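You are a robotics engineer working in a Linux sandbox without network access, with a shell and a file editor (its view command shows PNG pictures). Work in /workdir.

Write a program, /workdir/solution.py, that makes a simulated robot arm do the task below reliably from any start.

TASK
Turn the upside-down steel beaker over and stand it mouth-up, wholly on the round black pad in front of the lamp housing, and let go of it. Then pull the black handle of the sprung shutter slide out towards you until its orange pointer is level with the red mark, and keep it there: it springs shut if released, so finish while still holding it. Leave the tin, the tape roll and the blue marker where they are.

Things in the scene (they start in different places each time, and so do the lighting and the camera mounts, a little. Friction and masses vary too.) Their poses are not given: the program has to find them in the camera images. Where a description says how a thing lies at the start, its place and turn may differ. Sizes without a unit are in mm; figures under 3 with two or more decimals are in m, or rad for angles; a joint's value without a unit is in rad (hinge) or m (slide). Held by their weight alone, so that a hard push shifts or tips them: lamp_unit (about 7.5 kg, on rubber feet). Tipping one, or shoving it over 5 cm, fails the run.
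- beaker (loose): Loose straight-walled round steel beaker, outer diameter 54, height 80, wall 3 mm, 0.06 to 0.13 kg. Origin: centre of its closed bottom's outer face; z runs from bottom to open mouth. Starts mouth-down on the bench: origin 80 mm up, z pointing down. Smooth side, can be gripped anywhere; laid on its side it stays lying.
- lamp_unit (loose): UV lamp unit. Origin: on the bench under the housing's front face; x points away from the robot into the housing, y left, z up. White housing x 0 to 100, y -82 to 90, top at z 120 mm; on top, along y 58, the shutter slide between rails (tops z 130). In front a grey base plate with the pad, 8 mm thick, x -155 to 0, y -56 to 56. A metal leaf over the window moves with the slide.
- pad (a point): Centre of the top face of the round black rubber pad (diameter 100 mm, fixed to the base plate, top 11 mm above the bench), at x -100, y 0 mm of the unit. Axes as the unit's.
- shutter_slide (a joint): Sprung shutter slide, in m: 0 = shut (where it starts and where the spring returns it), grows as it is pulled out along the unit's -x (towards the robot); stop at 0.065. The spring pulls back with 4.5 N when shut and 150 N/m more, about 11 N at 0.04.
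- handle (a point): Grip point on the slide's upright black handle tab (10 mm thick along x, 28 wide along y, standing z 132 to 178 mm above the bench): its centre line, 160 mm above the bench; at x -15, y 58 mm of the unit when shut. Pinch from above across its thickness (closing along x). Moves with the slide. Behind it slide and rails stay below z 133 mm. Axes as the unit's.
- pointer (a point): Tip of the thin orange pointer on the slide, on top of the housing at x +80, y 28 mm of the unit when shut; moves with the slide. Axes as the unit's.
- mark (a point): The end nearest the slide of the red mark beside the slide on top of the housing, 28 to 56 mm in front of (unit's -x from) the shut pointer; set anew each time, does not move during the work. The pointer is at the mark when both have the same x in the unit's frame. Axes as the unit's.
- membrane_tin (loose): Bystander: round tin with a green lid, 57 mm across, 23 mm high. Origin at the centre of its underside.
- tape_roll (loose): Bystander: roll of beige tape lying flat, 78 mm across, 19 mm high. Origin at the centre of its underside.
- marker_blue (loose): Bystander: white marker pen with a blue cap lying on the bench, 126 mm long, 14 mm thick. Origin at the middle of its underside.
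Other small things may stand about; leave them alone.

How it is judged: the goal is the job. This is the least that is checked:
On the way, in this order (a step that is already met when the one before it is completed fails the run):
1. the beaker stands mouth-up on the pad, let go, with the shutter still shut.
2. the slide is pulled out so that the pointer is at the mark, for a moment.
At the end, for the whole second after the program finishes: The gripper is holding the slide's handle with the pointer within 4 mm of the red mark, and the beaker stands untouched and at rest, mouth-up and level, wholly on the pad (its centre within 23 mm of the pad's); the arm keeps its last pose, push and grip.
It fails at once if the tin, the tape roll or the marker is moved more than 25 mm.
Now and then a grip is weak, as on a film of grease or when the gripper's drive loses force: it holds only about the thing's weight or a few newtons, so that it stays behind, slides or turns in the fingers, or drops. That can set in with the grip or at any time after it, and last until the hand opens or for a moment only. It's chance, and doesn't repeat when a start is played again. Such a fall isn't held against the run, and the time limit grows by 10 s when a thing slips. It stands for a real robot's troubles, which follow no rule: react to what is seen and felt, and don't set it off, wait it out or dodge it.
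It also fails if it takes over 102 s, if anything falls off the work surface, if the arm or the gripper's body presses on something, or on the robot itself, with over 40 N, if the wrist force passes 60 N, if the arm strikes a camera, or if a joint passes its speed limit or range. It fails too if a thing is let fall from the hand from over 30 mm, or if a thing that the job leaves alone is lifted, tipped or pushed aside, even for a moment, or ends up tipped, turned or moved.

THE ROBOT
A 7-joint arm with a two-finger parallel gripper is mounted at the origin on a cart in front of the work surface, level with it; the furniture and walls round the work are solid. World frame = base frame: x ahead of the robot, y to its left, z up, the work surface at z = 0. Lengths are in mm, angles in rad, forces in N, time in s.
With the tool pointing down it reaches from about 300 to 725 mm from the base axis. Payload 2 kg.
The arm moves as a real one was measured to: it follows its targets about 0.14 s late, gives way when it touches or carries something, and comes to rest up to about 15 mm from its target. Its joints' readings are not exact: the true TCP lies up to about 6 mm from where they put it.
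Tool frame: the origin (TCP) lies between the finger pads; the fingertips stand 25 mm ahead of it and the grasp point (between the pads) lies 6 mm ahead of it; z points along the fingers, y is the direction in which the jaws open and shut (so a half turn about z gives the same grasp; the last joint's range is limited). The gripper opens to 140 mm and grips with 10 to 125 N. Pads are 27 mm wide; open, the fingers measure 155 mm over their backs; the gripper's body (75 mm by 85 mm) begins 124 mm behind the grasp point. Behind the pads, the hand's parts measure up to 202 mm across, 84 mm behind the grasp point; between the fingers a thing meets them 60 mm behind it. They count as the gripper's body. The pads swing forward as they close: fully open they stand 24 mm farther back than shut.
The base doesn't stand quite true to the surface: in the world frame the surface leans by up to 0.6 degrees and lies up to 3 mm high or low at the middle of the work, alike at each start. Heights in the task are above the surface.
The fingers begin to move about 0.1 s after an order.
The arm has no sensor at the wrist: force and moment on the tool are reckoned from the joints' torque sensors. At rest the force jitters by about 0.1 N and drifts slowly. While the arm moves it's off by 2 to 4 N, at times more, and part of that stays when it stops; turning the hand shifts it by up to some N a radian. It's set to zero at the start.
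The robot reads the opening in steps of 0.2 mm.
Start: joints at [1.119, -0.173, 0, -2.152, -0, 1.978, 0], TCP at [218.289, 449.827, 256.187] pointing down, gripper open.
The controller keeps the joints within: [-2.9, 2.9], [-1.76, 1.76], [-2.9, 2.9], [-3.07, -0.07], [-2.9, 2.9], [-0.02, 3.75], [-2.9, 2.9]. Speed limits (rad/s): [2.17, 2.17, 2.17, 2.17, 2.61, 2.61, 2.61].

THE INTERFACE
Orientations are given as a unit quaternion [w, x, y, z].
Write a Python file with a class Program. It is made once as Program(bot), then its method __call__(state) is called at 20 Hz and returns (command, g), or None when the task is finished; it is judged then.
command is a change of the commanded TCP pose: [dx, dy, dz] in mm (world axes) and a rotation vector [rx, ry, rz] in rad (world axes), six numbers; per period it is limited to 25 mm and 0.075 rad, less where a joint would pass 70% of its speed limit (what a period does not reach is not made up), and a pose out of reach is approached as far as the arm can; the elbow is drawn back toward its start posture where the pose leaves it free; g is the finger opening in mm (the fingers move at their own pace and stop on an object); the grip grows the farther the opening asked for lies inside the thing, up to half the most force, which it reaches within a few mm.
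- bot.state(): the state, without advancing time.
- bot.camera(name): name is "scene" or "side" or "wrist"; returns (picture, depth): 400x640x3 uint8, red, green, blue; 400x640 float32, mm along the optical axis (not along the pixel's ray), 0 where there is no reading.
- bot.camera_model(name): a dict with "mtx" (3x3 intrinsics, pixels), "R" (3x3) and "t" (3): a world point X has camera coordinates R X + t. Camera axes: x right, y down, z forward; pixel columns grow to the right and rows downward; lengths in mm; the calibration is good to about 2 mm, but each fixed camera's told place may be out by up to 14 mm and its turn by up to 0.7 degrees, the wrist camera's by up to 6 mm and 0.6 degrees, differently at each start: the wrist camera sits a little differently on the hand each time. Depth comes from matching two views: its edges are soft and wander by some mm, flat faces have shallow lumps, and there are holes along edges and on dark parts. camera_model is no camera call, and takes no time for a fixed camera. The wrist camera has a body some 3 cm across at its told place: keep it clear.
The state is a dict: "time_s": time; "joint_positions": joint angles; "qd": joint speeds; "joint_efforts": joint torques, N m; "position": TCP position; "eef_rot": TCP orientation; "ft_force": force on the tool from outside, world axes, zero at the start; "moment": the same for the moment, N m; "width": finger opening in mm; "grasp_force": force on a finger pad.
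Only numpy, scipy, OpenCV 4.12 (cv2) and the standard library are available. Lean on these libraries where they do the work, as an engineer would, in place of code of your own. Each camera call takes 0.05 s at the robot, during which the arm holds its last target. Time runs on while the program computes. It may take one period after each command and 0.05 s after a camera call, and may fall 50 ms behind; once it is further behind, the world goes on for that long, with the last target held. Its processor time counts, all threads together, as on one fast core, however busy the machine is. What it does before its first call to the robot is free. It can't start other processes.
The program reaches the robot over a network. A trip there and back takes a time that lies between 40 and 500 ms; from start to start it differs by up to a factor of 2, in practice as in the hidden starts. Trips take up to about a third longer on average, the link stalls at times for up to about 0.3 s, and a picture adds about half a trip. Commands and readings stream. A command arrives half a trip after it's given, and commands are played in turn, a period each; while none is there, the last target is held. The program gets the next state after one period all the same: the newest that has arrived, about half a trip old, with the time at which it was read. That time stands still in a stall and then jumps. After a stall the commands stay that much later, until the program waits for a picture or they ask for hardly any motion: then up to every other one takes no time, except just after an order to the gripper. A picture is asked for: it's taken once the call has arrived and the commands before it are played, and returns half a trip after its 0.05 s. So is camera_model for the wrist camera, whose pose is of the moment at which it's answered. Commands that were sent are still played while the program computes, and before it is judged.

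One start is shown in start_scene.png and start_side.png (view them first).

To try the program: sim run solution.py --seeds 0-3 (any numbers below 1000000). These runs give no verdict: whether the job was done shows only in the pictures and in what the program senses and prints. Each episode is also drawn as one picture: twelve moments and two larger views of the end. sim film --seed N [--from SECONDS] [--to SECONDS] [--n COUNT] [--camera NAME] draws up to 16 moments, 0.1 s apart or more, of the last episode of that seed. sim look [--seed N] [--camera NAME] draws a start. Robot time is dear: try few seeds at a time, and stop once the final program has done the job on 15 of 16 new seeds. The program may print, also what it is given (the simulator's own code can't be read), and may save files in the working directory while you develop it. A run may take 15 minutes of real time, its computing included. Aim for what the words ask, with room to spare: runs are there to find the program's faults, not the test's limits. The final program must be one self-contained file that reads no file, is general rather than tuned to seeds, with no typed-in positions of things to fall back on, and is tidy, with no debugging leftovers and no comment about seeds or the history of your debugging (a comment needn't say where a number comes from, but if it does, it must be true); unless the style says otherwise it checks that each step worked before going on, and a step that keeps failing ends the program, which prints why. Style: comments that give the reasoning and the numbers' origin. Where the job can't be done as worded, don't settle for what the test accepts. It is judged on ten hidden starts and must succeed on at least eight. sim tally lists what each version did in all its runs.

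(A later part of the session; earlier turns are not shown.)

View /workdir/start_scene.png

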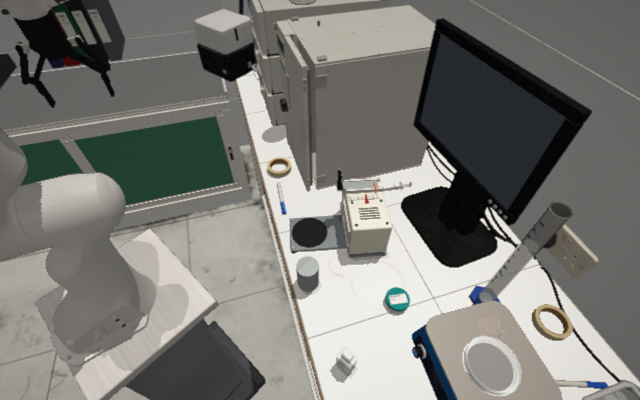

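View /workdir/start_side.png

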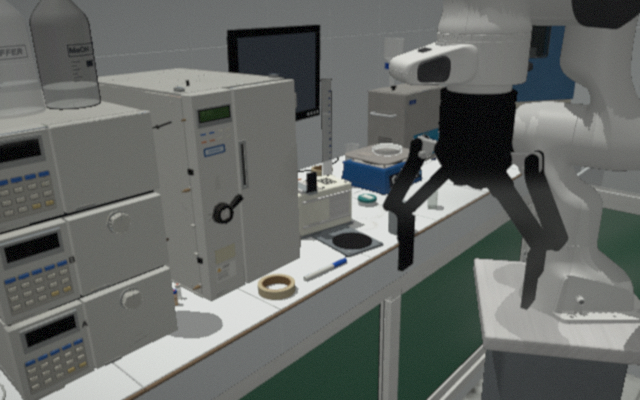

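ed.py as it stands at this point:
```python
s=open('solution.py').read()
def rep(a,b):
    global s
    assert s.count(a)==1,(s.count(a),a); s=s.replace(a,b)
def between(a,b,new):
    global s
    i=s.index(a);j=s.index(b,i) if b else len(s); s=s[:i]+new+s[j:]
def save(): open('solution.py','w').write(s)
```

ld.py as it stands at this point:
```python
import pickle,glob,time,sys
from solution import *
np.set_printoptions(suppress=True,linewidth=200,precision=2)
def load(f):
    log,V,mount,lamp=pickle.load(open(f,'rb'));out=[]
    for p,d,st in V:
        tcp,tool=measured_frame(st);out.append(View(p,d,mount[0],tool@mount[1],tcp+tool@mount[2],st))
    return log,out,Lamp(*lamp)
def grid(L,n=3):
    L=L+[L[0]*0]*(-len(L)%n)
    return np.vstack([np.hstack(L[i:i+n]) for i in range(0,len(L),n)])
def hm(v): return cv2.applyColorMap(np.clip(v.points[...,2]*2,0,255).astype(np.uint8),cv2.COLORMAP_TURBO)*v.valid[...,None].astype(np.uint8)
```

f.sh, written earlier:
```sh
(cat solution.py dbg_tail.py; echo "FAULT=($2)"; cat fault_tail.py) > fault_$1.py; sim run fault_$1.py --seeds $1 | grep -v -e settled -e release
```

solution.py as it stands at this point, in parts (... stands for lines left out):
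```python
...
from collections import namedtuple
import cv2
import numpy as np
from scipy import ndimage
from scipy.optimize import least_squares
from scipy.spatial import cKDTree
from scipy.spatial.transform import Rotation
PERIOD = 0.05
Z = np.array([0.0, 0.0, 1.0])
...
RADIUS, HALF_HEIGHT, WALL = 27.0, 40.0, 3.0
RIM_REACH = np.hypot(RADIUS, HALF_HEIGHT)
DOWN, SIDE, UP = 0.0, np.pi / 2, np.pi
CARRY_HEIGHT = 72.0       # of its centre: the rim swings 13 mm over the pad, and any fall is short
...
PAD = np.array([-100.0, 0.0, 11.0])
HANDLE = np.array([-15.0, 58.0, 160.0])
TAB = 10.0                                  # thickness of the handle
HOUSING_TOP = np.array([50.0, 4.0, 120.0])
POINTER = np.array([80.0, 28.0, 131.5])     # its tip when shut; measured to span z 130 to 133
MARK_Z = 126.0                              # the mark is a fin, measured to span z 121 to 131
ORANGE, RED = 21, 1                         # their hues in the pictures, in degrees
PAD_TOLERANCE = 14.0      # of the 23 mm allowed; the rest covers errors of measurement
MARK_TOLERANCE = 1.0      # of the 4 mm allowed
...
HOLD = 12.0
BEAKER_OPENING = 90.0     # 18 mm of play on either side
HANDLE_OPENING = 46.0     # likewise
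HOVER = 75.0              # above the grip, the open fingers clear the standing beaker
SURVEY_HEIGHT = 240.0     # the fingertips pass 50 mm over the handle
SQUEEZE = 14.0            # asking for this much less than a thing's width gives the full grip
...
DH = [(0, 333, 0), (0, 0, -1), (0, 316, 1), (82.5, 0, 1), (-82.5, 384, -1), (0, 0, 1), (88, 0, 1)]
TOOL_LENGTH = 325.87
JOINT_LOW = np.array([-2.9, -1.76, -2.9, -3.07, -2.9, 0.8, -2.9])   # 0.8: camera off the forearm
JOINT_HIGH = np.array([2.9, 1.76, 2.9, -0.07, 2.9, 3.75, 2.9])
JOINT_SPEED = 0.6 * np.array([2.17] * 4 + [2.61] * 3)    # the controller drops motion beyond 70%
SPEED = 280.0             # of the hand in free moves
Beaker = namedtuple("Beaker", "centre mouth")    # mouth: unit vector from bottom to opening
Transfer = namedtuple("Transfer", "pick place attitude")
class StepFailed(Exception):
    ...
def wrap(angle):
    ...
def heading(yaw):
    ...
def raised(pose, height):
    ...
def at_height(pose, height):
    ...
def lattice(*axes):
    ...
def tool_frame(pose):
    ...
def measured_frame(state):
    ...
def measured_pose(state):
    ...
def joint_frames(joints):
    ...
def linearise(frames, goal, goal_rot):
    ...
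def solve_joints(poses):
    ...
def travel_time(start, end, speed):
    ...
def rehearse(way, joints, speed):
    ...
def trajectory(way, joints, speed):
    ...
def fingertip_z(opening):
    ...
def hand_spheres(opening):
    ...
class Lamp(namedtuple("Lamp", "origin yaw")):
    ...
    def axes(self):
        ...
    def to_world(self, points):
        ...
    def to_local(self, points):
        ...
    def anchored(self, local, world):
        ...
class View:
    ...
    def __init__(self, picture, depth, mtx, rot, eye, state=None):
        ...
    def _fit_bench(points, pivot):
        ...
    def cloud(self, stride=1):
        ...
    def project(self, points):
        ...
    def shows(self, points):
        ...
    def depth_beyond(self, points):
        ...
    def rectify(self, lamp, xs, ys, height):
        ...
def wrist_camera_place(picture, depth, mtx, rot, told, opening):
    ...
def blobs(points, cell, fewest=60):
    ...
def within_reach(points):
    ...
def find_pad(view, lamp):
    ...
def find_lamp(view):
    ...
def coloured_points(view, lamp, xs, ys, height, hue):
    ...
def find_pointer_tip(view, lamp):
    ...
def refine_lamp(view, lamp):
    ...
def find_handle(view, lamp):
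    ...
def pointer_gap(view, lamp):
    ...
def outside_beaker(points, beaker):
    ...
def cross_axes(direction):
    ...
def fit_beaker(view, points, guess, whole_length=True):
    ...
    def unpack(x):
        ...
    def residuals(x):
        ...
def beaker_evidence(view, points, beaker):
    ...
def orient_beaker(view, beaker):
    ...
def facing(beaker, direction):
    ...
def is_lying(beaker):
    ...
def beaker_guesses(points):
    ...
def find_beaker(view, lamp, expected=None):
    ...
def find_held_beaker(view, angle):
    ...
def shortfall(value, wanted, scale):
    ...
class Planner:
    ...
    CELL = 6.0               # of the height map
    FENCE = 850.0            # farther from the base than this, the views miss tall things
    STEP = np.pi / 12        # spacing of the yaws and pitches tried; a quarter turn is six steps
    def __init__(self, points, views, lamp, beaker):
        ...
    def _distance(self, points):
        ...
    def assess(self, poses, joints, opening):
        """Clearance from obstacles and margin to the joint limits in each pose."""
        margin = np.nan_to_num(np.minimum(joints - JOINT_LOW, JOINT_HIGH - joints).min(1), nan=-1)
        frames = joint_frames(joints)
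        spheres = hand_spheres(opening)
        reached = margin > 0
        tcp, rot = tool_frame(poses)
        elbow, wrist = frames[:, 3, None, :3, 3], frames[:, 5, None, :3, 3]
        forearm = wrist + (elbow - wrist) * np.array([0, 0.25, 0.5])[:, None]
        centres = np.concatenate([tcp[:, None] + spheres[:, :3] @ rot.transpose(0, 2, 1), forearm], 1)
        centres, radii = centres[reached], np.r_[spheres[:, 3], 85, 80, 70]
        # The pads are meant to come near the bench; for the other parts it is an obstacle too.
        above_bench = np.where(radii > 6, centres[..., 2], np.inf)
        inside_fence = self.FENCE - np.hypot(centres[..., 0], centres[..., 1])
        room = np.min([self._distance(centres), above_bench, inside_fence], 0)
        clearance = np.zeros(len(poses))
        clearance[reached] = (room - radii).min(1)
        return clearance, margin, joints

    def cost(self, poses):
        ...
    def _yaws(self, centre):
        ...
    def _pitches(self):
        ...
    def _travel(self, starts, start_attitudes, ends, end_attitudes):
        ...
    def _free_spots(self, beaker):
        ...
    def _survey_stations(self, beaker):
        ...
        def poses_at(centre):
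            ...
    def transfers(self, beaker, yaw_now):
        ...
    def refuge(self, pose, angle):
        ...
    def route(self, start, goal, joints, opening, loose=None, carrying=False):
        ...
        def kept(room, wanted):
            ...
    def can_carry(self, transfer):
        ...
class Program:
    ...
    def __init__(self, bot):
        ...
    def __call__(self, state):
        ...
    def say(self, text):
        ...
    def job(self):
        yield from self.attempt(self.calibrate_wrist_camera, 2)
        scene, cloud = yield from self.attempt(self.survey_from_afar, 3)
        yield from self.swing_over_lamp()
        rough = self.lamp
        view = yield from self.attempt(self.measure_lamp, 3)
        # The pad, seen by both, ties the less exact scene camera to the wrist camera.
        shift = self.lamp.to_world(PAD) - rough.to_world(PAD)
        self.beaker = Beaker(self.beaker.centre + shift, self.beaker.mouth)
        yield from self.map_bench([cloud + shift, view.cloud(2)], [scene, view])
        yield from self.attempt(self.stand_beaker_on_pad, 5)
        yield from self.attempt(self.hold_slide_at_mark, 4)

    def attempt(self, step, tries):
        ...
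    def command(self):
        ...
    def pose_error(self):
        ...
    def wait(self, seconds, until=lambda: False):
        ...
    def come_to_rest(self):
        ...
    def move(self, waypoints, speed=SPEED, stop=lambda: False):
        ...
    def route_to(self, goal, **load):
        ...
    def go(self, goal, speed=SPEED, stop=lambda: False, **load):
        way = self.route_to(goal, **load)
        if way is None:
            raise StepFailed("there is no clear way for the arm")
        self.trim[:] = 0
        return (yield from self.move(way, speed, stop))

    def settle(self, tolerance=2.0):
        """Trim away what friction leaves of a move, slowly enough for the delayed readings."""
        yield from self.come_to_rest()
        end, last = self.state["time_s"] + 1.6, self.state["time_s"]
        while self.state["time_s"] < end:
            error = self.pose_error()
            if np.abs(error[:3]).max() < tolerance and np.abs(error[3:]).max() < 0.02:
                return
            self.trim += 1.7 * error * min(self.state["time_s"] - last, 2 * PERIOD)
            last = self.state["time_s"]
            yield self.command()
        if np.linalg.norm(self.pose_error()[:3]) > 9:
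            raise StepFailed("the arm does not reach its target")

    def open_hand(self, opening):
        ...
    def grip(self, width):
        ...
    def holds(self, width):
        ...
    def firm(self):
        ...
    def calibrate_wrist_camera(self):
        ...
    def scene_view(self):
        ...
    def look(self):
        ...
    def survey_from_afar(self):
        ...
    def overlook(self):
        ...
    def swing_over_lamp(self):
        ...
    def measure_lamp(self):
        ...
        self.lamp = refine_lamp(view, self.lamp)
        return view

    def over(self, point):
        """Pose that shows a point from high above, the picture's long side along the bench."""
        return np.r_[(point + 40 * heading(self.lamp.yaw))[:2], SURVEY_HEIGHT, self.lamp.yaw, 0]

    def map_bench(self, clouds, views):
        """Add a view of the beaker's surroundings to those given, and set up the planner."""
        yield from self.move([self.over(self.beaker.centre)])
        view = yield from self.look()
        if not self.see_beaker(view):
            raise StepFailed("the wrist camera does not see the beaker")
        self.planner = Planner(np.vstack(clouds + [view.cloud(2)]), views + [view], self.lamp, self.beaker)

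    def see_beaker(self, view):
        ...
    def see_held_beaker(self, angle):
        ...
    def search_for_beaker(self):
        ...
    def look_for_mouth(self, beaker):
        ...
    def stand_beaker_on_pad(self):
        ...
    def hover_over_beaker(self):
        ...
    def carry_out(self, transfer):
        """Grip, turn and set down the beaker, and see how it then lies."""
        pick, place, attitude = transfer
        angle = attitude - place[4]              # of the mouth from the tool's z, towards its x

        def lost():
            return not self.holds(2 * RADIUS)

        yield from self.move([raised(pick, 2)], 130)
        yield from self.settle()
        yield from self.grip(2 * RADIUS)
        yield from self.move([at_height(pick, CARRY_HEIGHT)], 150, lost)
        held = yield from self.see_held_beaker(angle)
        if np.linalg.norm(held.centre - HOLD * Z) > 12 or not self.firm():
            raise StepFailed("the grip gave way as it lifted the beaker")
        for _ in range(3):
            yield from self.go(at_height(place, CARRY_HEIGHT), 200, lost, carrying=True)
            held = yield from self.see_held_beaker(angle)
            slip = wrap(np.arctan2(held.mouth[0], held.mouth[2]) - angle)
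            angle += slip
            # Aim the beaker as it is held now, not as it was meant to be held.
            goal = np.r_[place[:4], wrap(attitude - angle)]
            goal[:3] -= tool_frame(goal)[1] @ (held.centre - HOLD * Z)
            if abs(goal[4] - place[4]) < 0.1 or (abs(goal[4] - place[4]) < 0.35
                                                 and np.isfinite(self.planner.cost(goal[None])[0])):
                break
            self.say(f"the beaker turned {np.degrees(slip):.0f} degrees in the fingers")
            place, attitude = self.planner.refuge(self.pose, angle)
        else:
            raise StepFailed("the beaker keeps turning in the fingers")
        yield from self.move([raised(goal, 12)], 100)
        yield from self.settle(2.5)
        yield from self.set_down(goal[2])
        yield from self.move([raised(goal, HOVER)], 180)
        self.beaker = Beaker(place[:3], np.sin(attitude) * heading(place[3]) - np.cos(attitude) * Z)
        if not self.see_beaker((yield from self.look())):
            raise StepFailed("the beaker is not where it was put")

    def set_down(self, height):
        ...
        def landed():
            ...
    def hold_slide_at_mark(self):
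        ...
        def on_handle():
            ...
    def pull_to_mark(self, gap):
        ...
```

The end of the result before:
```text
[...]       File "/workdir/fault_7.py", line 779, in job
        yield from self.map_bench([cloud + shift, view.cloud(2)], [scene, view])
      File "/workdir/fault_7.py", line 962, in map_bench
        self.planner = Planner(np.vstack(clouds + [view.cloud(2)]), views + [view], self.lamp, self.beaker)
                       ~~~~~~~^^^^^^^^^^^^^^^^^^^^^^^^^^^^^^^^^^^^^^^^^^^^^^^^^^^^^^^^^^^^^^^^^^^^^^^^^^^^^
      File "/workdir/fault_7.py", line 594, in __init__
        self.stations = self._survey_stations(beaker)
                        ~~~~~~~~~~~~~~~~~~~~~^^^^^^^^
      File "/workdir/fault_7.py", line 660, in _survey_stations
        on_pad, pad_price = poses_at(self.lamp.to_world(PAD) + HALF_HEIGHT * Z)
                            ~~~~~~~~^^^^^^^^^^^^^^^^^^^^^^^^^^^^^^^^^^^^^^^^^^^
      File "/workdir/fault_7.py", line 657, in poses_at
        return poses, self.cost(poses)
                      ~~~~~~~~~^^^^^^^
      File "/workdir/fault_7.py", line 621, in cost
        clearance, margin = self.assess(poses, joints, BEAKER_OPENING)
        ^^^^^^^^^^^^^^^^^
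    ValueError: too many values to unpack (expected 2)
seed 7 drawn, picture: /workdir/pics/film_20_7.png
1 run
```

```bash
cd /workdir; python3 - <<'E'
from ed import *
rep("return clearance, margin, joints","return clearance, margin")
save()
t=open('dbg_tail.py').read()
t+='''    def map_bench(s,*a):
        yield from _P.map_bench(s,*a); p=s.planner
        pickle.dump((tuple(p.lamp),p.outline,p.obstacles.data,tuple(s.beaker),s.pose,s.state['joint_positions']),open(s.name.replace('r_','m_'),'wb'))
'''
open('dbg_tail.py','w').write(t)
E
rm data/r_*; sh f.sh 6 2,4.0,62,.4;  sh f.sh 7 3,1.6,60,.8
```

```text
seed 6: ran (58.77 s, 0.43 s of it while the program computed)
  peaks (forces smoothed over 0.04 s; joint_speed as a share of its limit): {'wrist_N': 9.52, 'joint_speed': 0.63}
  printed:
    data/r_1799218307374008.pkl
      6.8 s  see True [ 288.23 -364.55   40.17] [ 0. -0. -1.] bench 1.1
     10.2 s  see True [ 284.94 -365.71   40.15] [ 0.01 -0.   -1.  ] bench 1.7
     10.2 s  [ 284.94 -365.71   40.15   -2.21    0.79] -> [ 348.23 -424.55   27.     -2.98   -0.79] -1.57 clr (array([25.  , 24.06]), array([0.37, 0.72]))
       held (array([-2.98,  0.17, 13.56]), array([-0.71,  0.  ,  0.7 ]), -0.2) 50.512 62.0
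       held (array([-2.63,  0.27, 13.59]), array([-0.7 ,  0.01,  0.71]), 0.4) 50.512 62.1
     26.0 s  see True [ 348.35 -421.64   26.63] [ 0.99  0.16 -0.01] bench 3.7
     29.2 s  see True [ 348.45 -419.84   26.31] [ 0.99  0.16 -0.01] bench 3.2
     29.2 s  [ 348.45 -419.84   26.31   -2.99    0.52] -> [ 405.4  -214.6    51.     -2.58   -1.05] 3.14 clr (array([18.46, 24.09]), array([0.36, 0.52]))
       held (array([-4.42,  0.04, 13.29]), array([-0.86, -0.  , -0.51]), -0.4) 51.168 66.2
     35.6 s  FAULT (2, 4.0, 62, 0.4) at [ 405.4  -214.6    72.     -2.58   -1.05]
       held (array([13.05, -0.14, 15.82]), array([-0.85,  0.01, -0.52]), -1.5) 51.988 64.0
     42.7 s  see True [ 404.56 -215.9    50.6 ] [-0.    0.01  1.  ] bench 2.9
     42.7 s  the beaker stands mouth-up, 1.5 mm from the pad's centre
       gap 31.12 t 47.4 [-0.85 -1.1  -1.27] 45.92 0.0
     47.4 s  the mark is 31.1 mm from the pointer
       gap 20.04 t 52.9 [ 6.09 -2.88  0.9 ] 8.200000000000001 60.8
       gap 4.20 t 54.4 [ 8.18 -3.69  1.7 ] 8.200000000000001 60.9
       gap 1.24 t 55.6 [ 8.61 -4.75  1.44] 8.200000000000001 61.0
       gap 0.33 t 56.7 [ 8.51 -4.55  1.93] 8.200000000000001 61.1
       gap 0.29 t 57.4 [ 8.38 -4.51  1.86] 8.200000000000001 61.0
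     57.4 s  holding the pointer +0.3 mm from the mark
     57.4 s  done
    max q3 0.66 margin 0.35
seed 6 drawn, picture: /workdir/pics/film_21_6.png
1 run
seed 7: ran (69.09 s, 0.72 s of it while the program computed)
  peaks (forces smoothed over 0.04 s; joint_speed as a share of its limit): {'wrist_N': 12.61, 'joint_speed': 0.61}
  printed:
    data/r_1799218418723615.pkl
      7.0 s  see True [ 375.09 -430.06   40.39] [ 0. -0. -1.] bench -0.2
     10.2 s  see True [ 377.12 -427.63   40.4 ] [ 0.  0. -1.] bench 2.8
     10.2 s  [ 377.12 -427.63   40.4     0.46    0.79] -> [ 355.09 -470.06   27.      0.39   -0.79] -1.57 clr (array([25.  , 14.69]), array([0.51, 0.95]))
       held (array([-6.32, -0.31, 16.07]), array([-0.72, -0.  ,  0.7 ]), -0.6) 52.152 62.3
       held (array([-6.09, -0.01, 16.2 ]), array([-0.72,  0.  ,  0.7 ]), -0.7) 52.152 62.3
     25.2 s  see True [ 355.05 -468.78   26.66] [-0.92 -0.38 -0.01] bench 2.4
     28.5 s  see True [ 356.24 -468.49   26.54] [-0.92 -0.38 -0.01] bench 1.9
     28.5 s  [ 356.24 -468.49   26.54    0.39    0.52] -> [ 414.19 -212.54   51.      1.36   -1.05] 3.14 clr (array([25.  , 23.57]), array([0.78, 0.75]))
       held (array([-2.29, -0.09, 14.48]), array([-0.87,  0.  , -0.49]), 0.4) 51.496 62.8
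       held (array([-1.7 ,  0.08, 14.64]), array([-0.87, -0.01, -0.49]), 0.9) 51.496 62.8
     45.5 s  see True [ 414.11 -214.9    50.72] [ 0. -0.  1.] bench 0.9
     45.5 s  the beaker stands mouth-up, 2.4 mm from the pad's centre
       gap 50.70 t 49.1 [ 0.39 -0.03 -0.32] 45.92 0.0
     49.1 s  the mark is 50.7 mm from the pointer
     52.9 s  FAULT (3, 1.6, 60, 0.8) at [ 476.57 -187.63  154.      0.92   -0.  ]
       gap 43.23 t 53.9 [ 2.65 -4.9  -1.56] 60.024 2.9
     56.6 s  trying again: the grip on the handle gave way
       gap 50.73 t 57.7 [ 0.1  -0.03  0.18] 45.92 0.0
     57.7 s  the mark is 50.7 mm from the pointer
       gap 22.14 t 63.0 [ 9.02 -5.19 -0.58] 8.364 60.7
       gap 4.52 t 64.6 [11.71 -5.08 -1.41] 8.364 61.0
       gap 1.24 t 65.8 [12.24 -5.55 -1.26] 8.364 61.1
       gap 0.44 t 67.0 [12.29 -5.72 -1.66] 8.364 61.1
       gap 0.44 t 67.7 [12.35 -5.59 -1.46] 8.364 61.1
     67.7 s  holding the pointer +0.4 mm from the mark
     67.7 s  done
    max q3 0.66 margin 0.53
seed 7 drawn, picture: /workdir/pics/film_22_7.png
1 run
```

```bash
cd /workdir; python3 - <<'E'
from ed import *
between("    def settle(","        if np.linalg.norm(self.pose_error()[:3]) > 9",'''    def settle(self, tolerance=2.0):
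        """Trim away what friction leaves of a move; step by step, as the readings come late."""
        yield from self.come_to_rest()
        for _ in range(2):
            error = self.pose_error()
            if np.abs(error[:3]).max() < tolerance and np.abs(error[3:]).max() < 0.02:
                return
            self.trim += error
            yield from self.come_to_rest()
''')
rep("yield from self.move([raised(pick, 2)], 130)","yield from self.move([pick], 130)")
save()
E
cat > off3.py <<'E'
from ld import *
rng=np.random.default_rng(0);ims=[]
for f in sorted(glob.glob('data/m_*'))[:3]:
    lamp,out,pts,b,pose,q=pickle.load(open(f,'rb'))
    P=Planner.__new__(Planner);P.lamp=L=Lamp(*lamp);P.outline=out;P.obstacles=cKDTree(pts);b=Beaker(*b);P.stations=P._survey_stations(b)
    t0=next(P.transfers(b,pose[3]));res=[]
    im=np.zeros((700,800,3),np.uint8);px=lambda p:(int((-120-p[1])*2),int((570-p[0])*2))
    for p in pts[np.argsort(pts[:,2])]: cv2.circle(im,px(p),4,(int(min(255,50+p[2])),)*3,-1)
    cv2.polylines(im,[np.array([px(p[0]) for p in out])],True,(255,0,0))
    while len(res)<60:
        a=rng.random();c=a*t0.place[:3]+(1-a)*L.to_world(PAD)+rng.normal(0,20,3);l=L.to_local(c);on=abs(l[1])<56 and l[0]>-155
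        k=rng.random();m=heading(rng.random()*7) if k<.8 else Z*np.sign(k-.9);c[2]=(27 if k<.8 else 40)+11*on
        if P._distance(c+np.outer([-14,0,14],m)).min()<25 or cv2.pointPolygonTest(out,tuple(c[:2]),True)<15: continue
        B=Beaker(c,m);st=np.r_[c[:2],200,t0.place[3],0];q=solve_joints(st[None])[0];r='none';t=time.time()
        for tr in P.transfers(B,st[3]):
            r='noroute'
            if P.route(st,raised(tr.pick,HOVER),q,90,B) is not None:
                r='nocarry'
                if P.can_carry(tr): r='pad' if tr.place[2]>50 else 'via';break
        res.append(r);col=dict(pad=(0,255,0),via=(0,255,255),none=(0,0,255)).get(r,(255,0,255));cv2.circle(im,px(c),4,col,-1);cv2.line(im,px(c),px(c+15*m),col,2)
    print(np.unique(res,return_counts=True));ims.append(im)
cv2.imwrite('pics/a.png',np.hstack(ims))
E
python3 off3.py
```

View /workdir/pics/a.png

```text
(array(['none', 'pad', 'via'], dtype='<U4'), array([ 3, 34, 23]))
(array(['none', 'pad', 'via'], dtype='<U4'), array([ 3, 29, 28]))
```

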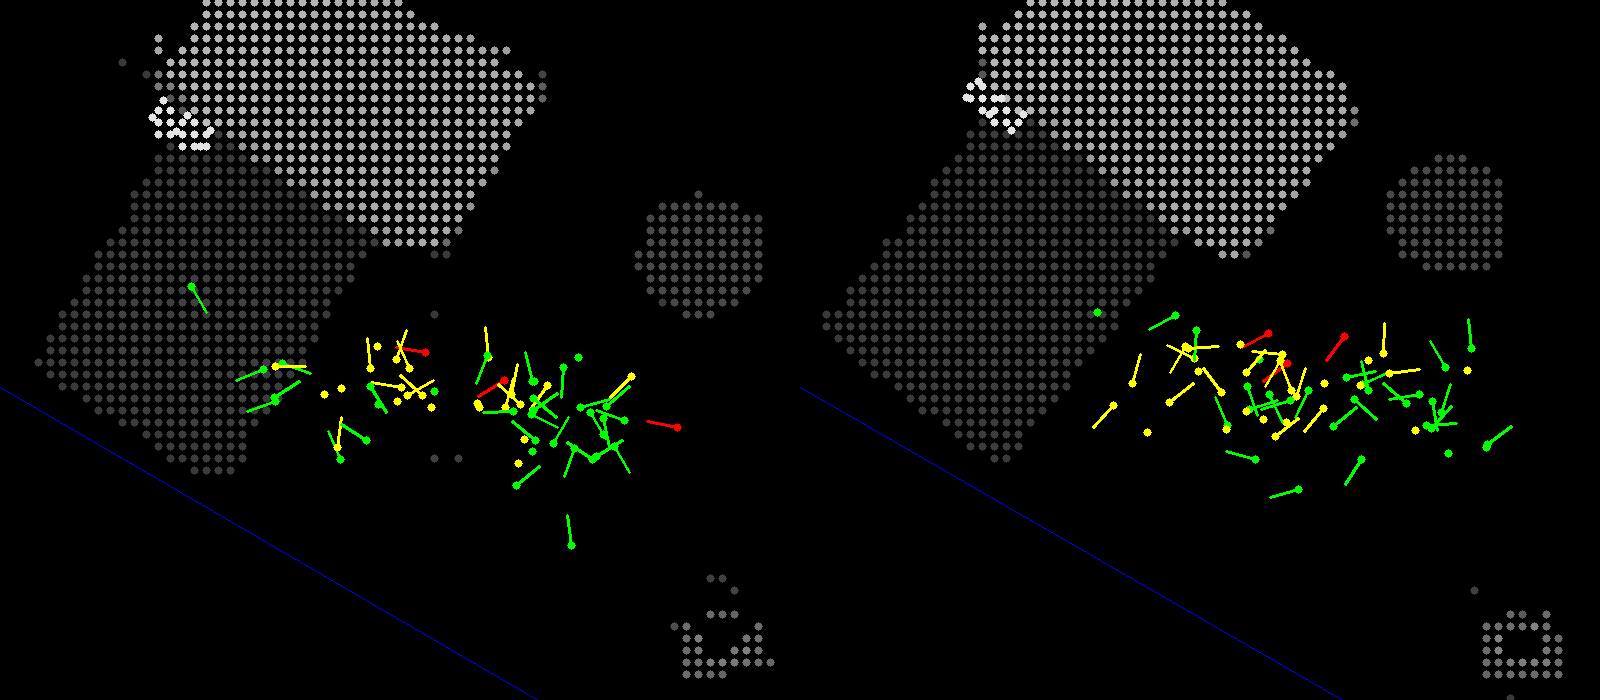

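```bash
cd /workdir; python3 - <<'E'
from ed import *
rep("yield from self.map_bench([cloud + shift, view.cloud(2)], [scene, view])","yield from self.map_bench(scene, cloud + shift, view)")
rep('''    def map_bench(self, clouds, views):
        """Add a view of the beaker's surroundings to those given, and set up the planner."""''','''    def map_bench(self, scene, cloud, lamp_view):
        """Look at the beaker's surroundings too, and set up the planner from all three views."""''')
rep('''        self.planner = Planner(np.vstack(clouds + [view.cloud(2)]), views + [view], self.lamp, self.beaker)
''','''        # The scene camera's points only fill in what is hidden from the wrist camera.
        for close_up in (lamp_view, view):
            cloud = cloud[~(close_up.depth_beyond(cloud) > -5) | (cloud[:, 2] > HOUSING_TOP[2] + 30)]
        points = np.vstack([cloud, lamp_view.cloud(2), view.cloud(2)])
        self.planner = Planner(points, [scene, lamp_view, view], self.lamp, self.beaker)
''')
rep("# The scene camera's points only fill in what is hidden from the wrist camera.","# The scene camera supplies the tall things, and what is hidden from the wrist camera.")
save()
E
(sh f.sh 8 1,2.8,66,.7 >o8 2>&1; sh f.sh 9 2,2.7,66,.7 >o9 2>&1; sh f.sh 10 2,3.3,66,.7 >o10 2>&1; sh f.sh 11 2,2.3,54.7,1.0 > o11 2>&1); cat o8 o9 o10 o11 | grep -v ' gap '
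```

```text
seed 8: ran (49.26 s, 0.53 s of it while the program computed)
  peaks (forces smoothed over 0.04 s; joint_speed as a share of its limit): {'wrist_N': 9.23, 'joint_speed': 0.61}
  printed:
    data/r_1799218606477720.pkl
      7.1 s  see True [ 401.23 -385.61   40.15] [-0.  0. -1.] bench 0.0
     10.7 s  see True [ 403.89 -384.54   39.98] [ 0. -0. -1.] bench 5.0
     10.7 s  [ 403.89 -384.54   39.98    1.07    1.05] -> [ 381.23 -415.61   27.      1.27   -0.52] -1.57 clr (array([23.88, 25.  ]), array([0.36, 0.75]))
       held (array([ 2.04,  0.32, 16.06]), array([-0.87, -0.02,  0.5 ]), -0.2) 51.332 63.2
     17.2 s  FAULT (1, 2.8, 66, 0.7) at [ 395.09 -396.6    72.03    1.14    0.44]
     18.5 s  trying again: the beaker slipped from the hand
     23.1 s  see True [ 427.58 -359.6    26.43] [-0.37 -0.93 -0.01] bench 2.1
     23.1 s  [ 427.58 -359.6    26.43    1.2     0.52] -> [ 424.85 -201.97   51.      1.65   -1.05] 3.14 clr (array([25.  , 24.63]), array([0.48, 0.54]))
       held (array([-1.99,  0.45, 10.1 ]), array([-0.87, -0.  , -0.5 ]), 0.1) 51.824000000000005 63.1
       held (array([-0.49,  0.42, 10.63]), array([-0.87, -0.01, -0.49]), 0.6) 51.824000000000005 63.1
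     36.5 s  see True [ 427.25 -201.93   50.68] [0. 0. 1.] bench 0.9
     36.5 s  the beaker stands mouth-up, 2.4 mm from the pad's centre
     40.0 s  the mark is 30.6 mm from the pointer
     47.8 s  holding the pointer +0.9 mm from the mark
     47.8 s  done
    max q3 0.46 margin 0.4
seed 8 drawn, picture: /workdir/pics/film_23_8.png
1 run
seed 9: ran (69.58 s, 1.23 s of it while the program computed)
  peaks (forces smoothed over 0.04 s; joint_speed as a share of its limit): {'wrist_N': 4.17, 'joint_speed': 0.61}
  printed:
    data/r_1799218699916029.pkl
      6.5 s  see True [ 422.67 -368.2    40.15] [ 0.01  0.   -1.  ] bench 0.9
      9.4 s  see True [ 421.35 -369.71   40.17] [-0.   -0.01 -1.  ] bench 1.2
      9.4 s  [ 421.35 -369.71   40.17   -2.03    0.52] -> [ 402.67 -338.2    27.     -2.01   -1.05] -1.57 clr (array([25., 25.]), array([0.77, 0.76]))
       held (array([ 0.28,  0.21, 11.17]), array([-0.5 ,  0.  ,  0.87]), -0.1) 51.168 62.0
       held (array([ 0.46,  0.26, 11.23]), array([-0.5 , -0.  ,  0.87]), 0.1) 51.168 62.0
     23.5 s  see True [ 391.43 -330.23   26.7 ] [0.42 0.91 0.  ] bench 4.3
     27.0 s  see True [ 391.09 -332.48   26.34] [ 0.42  0.91 -0.01] bench 1.0
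     27.0 s  [ 391.09 -332.48   26.34   -2.      0.52] -> [ 486.88 -204.52   51.     -2.23   -1.05] 3.14 clr (array([25.  , 24.63]), array([0.69, 0.92]))
       held (array([-2.93,  0.11, 12.55]), array([-0.87, -0.  , -0.5 ]), -0.0) 51.496 62.7
     32.5 s  FAULT (2, 2.7, 66, 0.7) at [ 443.04 -263.08   71.84   -2.12   -0.33]
     33.8 s  trying again: the beaker slipped from the hand
     41.0 s  see True [ 473.46 -228.57   37.36] [ 0.58  0.82 -0.  ] bench 1.3
     41.0 s  [ 473.46 -228.57   37.36   -2.19   -0.52] -> [ 422.67 -368.2    27.     -2.03   -0.52] -1.57 clr (array([17.06, 25.  ]), array([0.8 , 1.18]))
       held (array([ 2.55,  0.27, 12.01]), array([-0.87,  0.  ,  0.5 ]), -0.1) 51.66 62.2
       held (array([ 2.45,  0.25, 12.1 ]), array([-0.87,  0.  ,  0.5 ]), -0.0) 51.66 62.2
     52.4 s  see True [ 422.6  -367.95   26.34] [ 0.44  0.9  -0.01] bench 2.7
     55.0 s  see True [ 420.93 -368.11   26.31] [ 0.43  0.9  -0.01] bench 1.5
     55.0 s  [ 420.93 -368.11   26.31   -2.01    0.52] -> [ 486.88 -204.52   51.     -2.23   -1.05] 3.14 clr (array([25.  , 24.63]), array([0.75, 0.92]))
       held (array([-1.6 ,  0.19, 11.67]), array([-0.87, -0.01, -0.5 ]), 0.1) 51.66 63.1
       held (array([-0.52,  0.12, 12.12]), array([-0.87, -0.02, -0.49]), 0.3) 51.66 63.1
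     67.5 s  see True [ 488.05 -204.74   50.61] [ 0. -0.  1.] bench 2.4
     67.5 s  the beaker stands mouth-up, 1.2 mm from the pad's centre
     67.5 s  trying again: there is no clear way for the arm
     67.5 s  trying again: there is no clear way for the arm
     67.5 s  trying again: there is no clear way for the arm
     67.5 s  giving up: there is no clear way for the arm
    max q3 0.44 margin 0.68
seed 9 drawn, picture: /workdir/pics/film_24_9.png
1 run
seed 10: ran (66.63 s, 0.51 s of it while the program computed)
  peaks (forces smoothed over 0.04 s; joint_speed as a share of its limit): {'wrist_N': 11.57, 'joint_speed': 0.6}
  printed:
    data/r_1799218844140812.pkl
      7.2 s  see True [ 401.89 -409.62   40.11] [ 0.01  0.   -1.  ] bench 0.1
     10.5 s  see True [ 401.35 -407.27   40.25] [ 0.  0. -1.] bench 2.4
     10.5 s  [ 401.35 -407.27   40.25    1.3     0.52] -> [ 341.89 -369.62   27.      1.27   -1.05] -1.57 clr (array([25., 25.]), array([0.41, 0.65]))
       held (array([ 3.39,  0.04, 14.53]), array([-0.5 , -0.01,  0.86]), -0.2) 51.824000000000005 62.3
       held (array([ 3.57,  0.07, 14.36]), array([-0.49, -0.  ,  0.87]), 0.5) 51.824000000000005 62.2
     24.6 s  see True [ 341.15 -368.75   26.23] [-0.3  -0.95 -0.01] bench 1.9
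     28.7 s  see True [ 344.37 -366.01   26.48] [-0.29 -0.96 -0.01] bench 1.8
     28.7 s  [ 344.37 -366.01   26.48    1.27    0.52] -> [ 437.1  -229.07   51.      1.61   -1.05] 3.14 clr (array([25., 25.]), array([0.33, 0.6 ]))
       held (array([-0.41,  0.02, 11.03]), array([-0.87, -0.01, -0.5 ]), 0.0) 51.824000000000005 62.9
     35.2 s  FAULT (2, 3.3, 66, 0.7) at [ 411.02 -267.59   72.      1.52   -0.61]
     38.1 s  trying again: the beaker slipped from the hand
     41.3 s  see True [ 421.65 -242.41   50.73] [-0. -0.  1.] bench 1.0
     41.3 s  [ 421.65 -242.41   50.73    1.57   -1.05] -> [ 437.1  -229.07   51.      1.61   -1.05] 3.14 clr (array([25., 25.]), array([0.58, 0.6 ]))
       held (array([-2.02,  0.09, 11.67]), array([-0.86, -0.  , -0.5 ]), -0.1) 51.66 63.5
       held (array([-1.25, -0.05, 12.18]), array([-0.87, -0.  , -0.5 ]), -0.1) 51.66 63.5
     52.2 s  see True [ 435.48 -228.1    50.55] [ 0. -0.  1.] bench 0.8
     52.2 s  the beaker stands mouth-up, 1.9 mm from the pad's centre
     55.8 s  the mark is 45.6 mm from the pointer
     65.2 s  holding the pointer +0.3 mm from the mark
     65.2 s  done
    max q3 0.5 margin 0.33
seed 10 drawn, picture: /workdir/pics/film_25_10.png
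1 run
seed 11: ran (57.19 s, 0.62 s of it while the program computed)
  peaks (forces smoothed over 0.04 s; joint_speed as a share of its limit): {'wrist_N': 19.4, 'joint_speed': 0.64}
  printed:
    data/r_1799218953672889.pkl
      7.1 s  see True [ 442.51 -400.84   40.11] [-0. -0. -1.] bench 2.2
     10.6 s  see True [ 445.34 -402.1    39.94] [ 0.  0. -1.] bench 5.6
     10.6 s  [ 445.34 -402.1    39.94   -2.57   -1.05] -> [ 372.51 -370.84   27.     -2.09    0.52] 1.57 clr (array([25., 25.]), array([1.1, 0.7]))
       held (array([ 1.17,  0.62, 13.21]), array([0.87, 0.01, 0.5 ]), -0.1) 51.332 63.0
       held (array([ 0.96,  0.53, 13.17]), array([ 0.86, -0.01,  0.5 ]), -0.3) 51.332 63.0
     23.7 s  see True [ 375.66 -373.26   26.25] [-0.49 -0.87 -0.  ] bench 1.7
     26.8 s  see True [ 378.81 -372.53   26.33] [-0.5  -0.87 -0.  ] bench 5.0
     26.8 s  [ 378.81 -372.53   26.33   -2.09   -0.79] -> [ 446.15 -161.63   51.     -1.39    0.79] 3.14 clr (array([25., 25.]), array([1.03, 0.42]))
       held (array([ 1.69,  0.43, 12.95]), array([ 0.71,  0.01, -0.7 ]), -0.2) 51.66 63.3
     32.1 s  FAULT (2, 2.3, 54.7, 1.0) at [ 383.86 -356.71  142.     -2.04   -0.67]
       held (array([ 1.25,  0.33, 13.15]), array([ 0.72,  0.01, -0.7 ]), -0.8) 51.66 63.8
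     40.6 s  see True [ 448.24 -163.87   49.88] [-0.  0.  1.] bench 0.4
     40.6 s  the beaker stands mouth-up, 3.1 mm from the pad's centre
     44.2 s  the mark is 54.4 mm from the pointer
     55.8 s  holding the pointer +0.5 mm from the mark
     55.8 s  done
    max q3 0.81 margin 0.33
seed 11 drawn, picture: /workdir/pics/film_26_11.png
1 run
```

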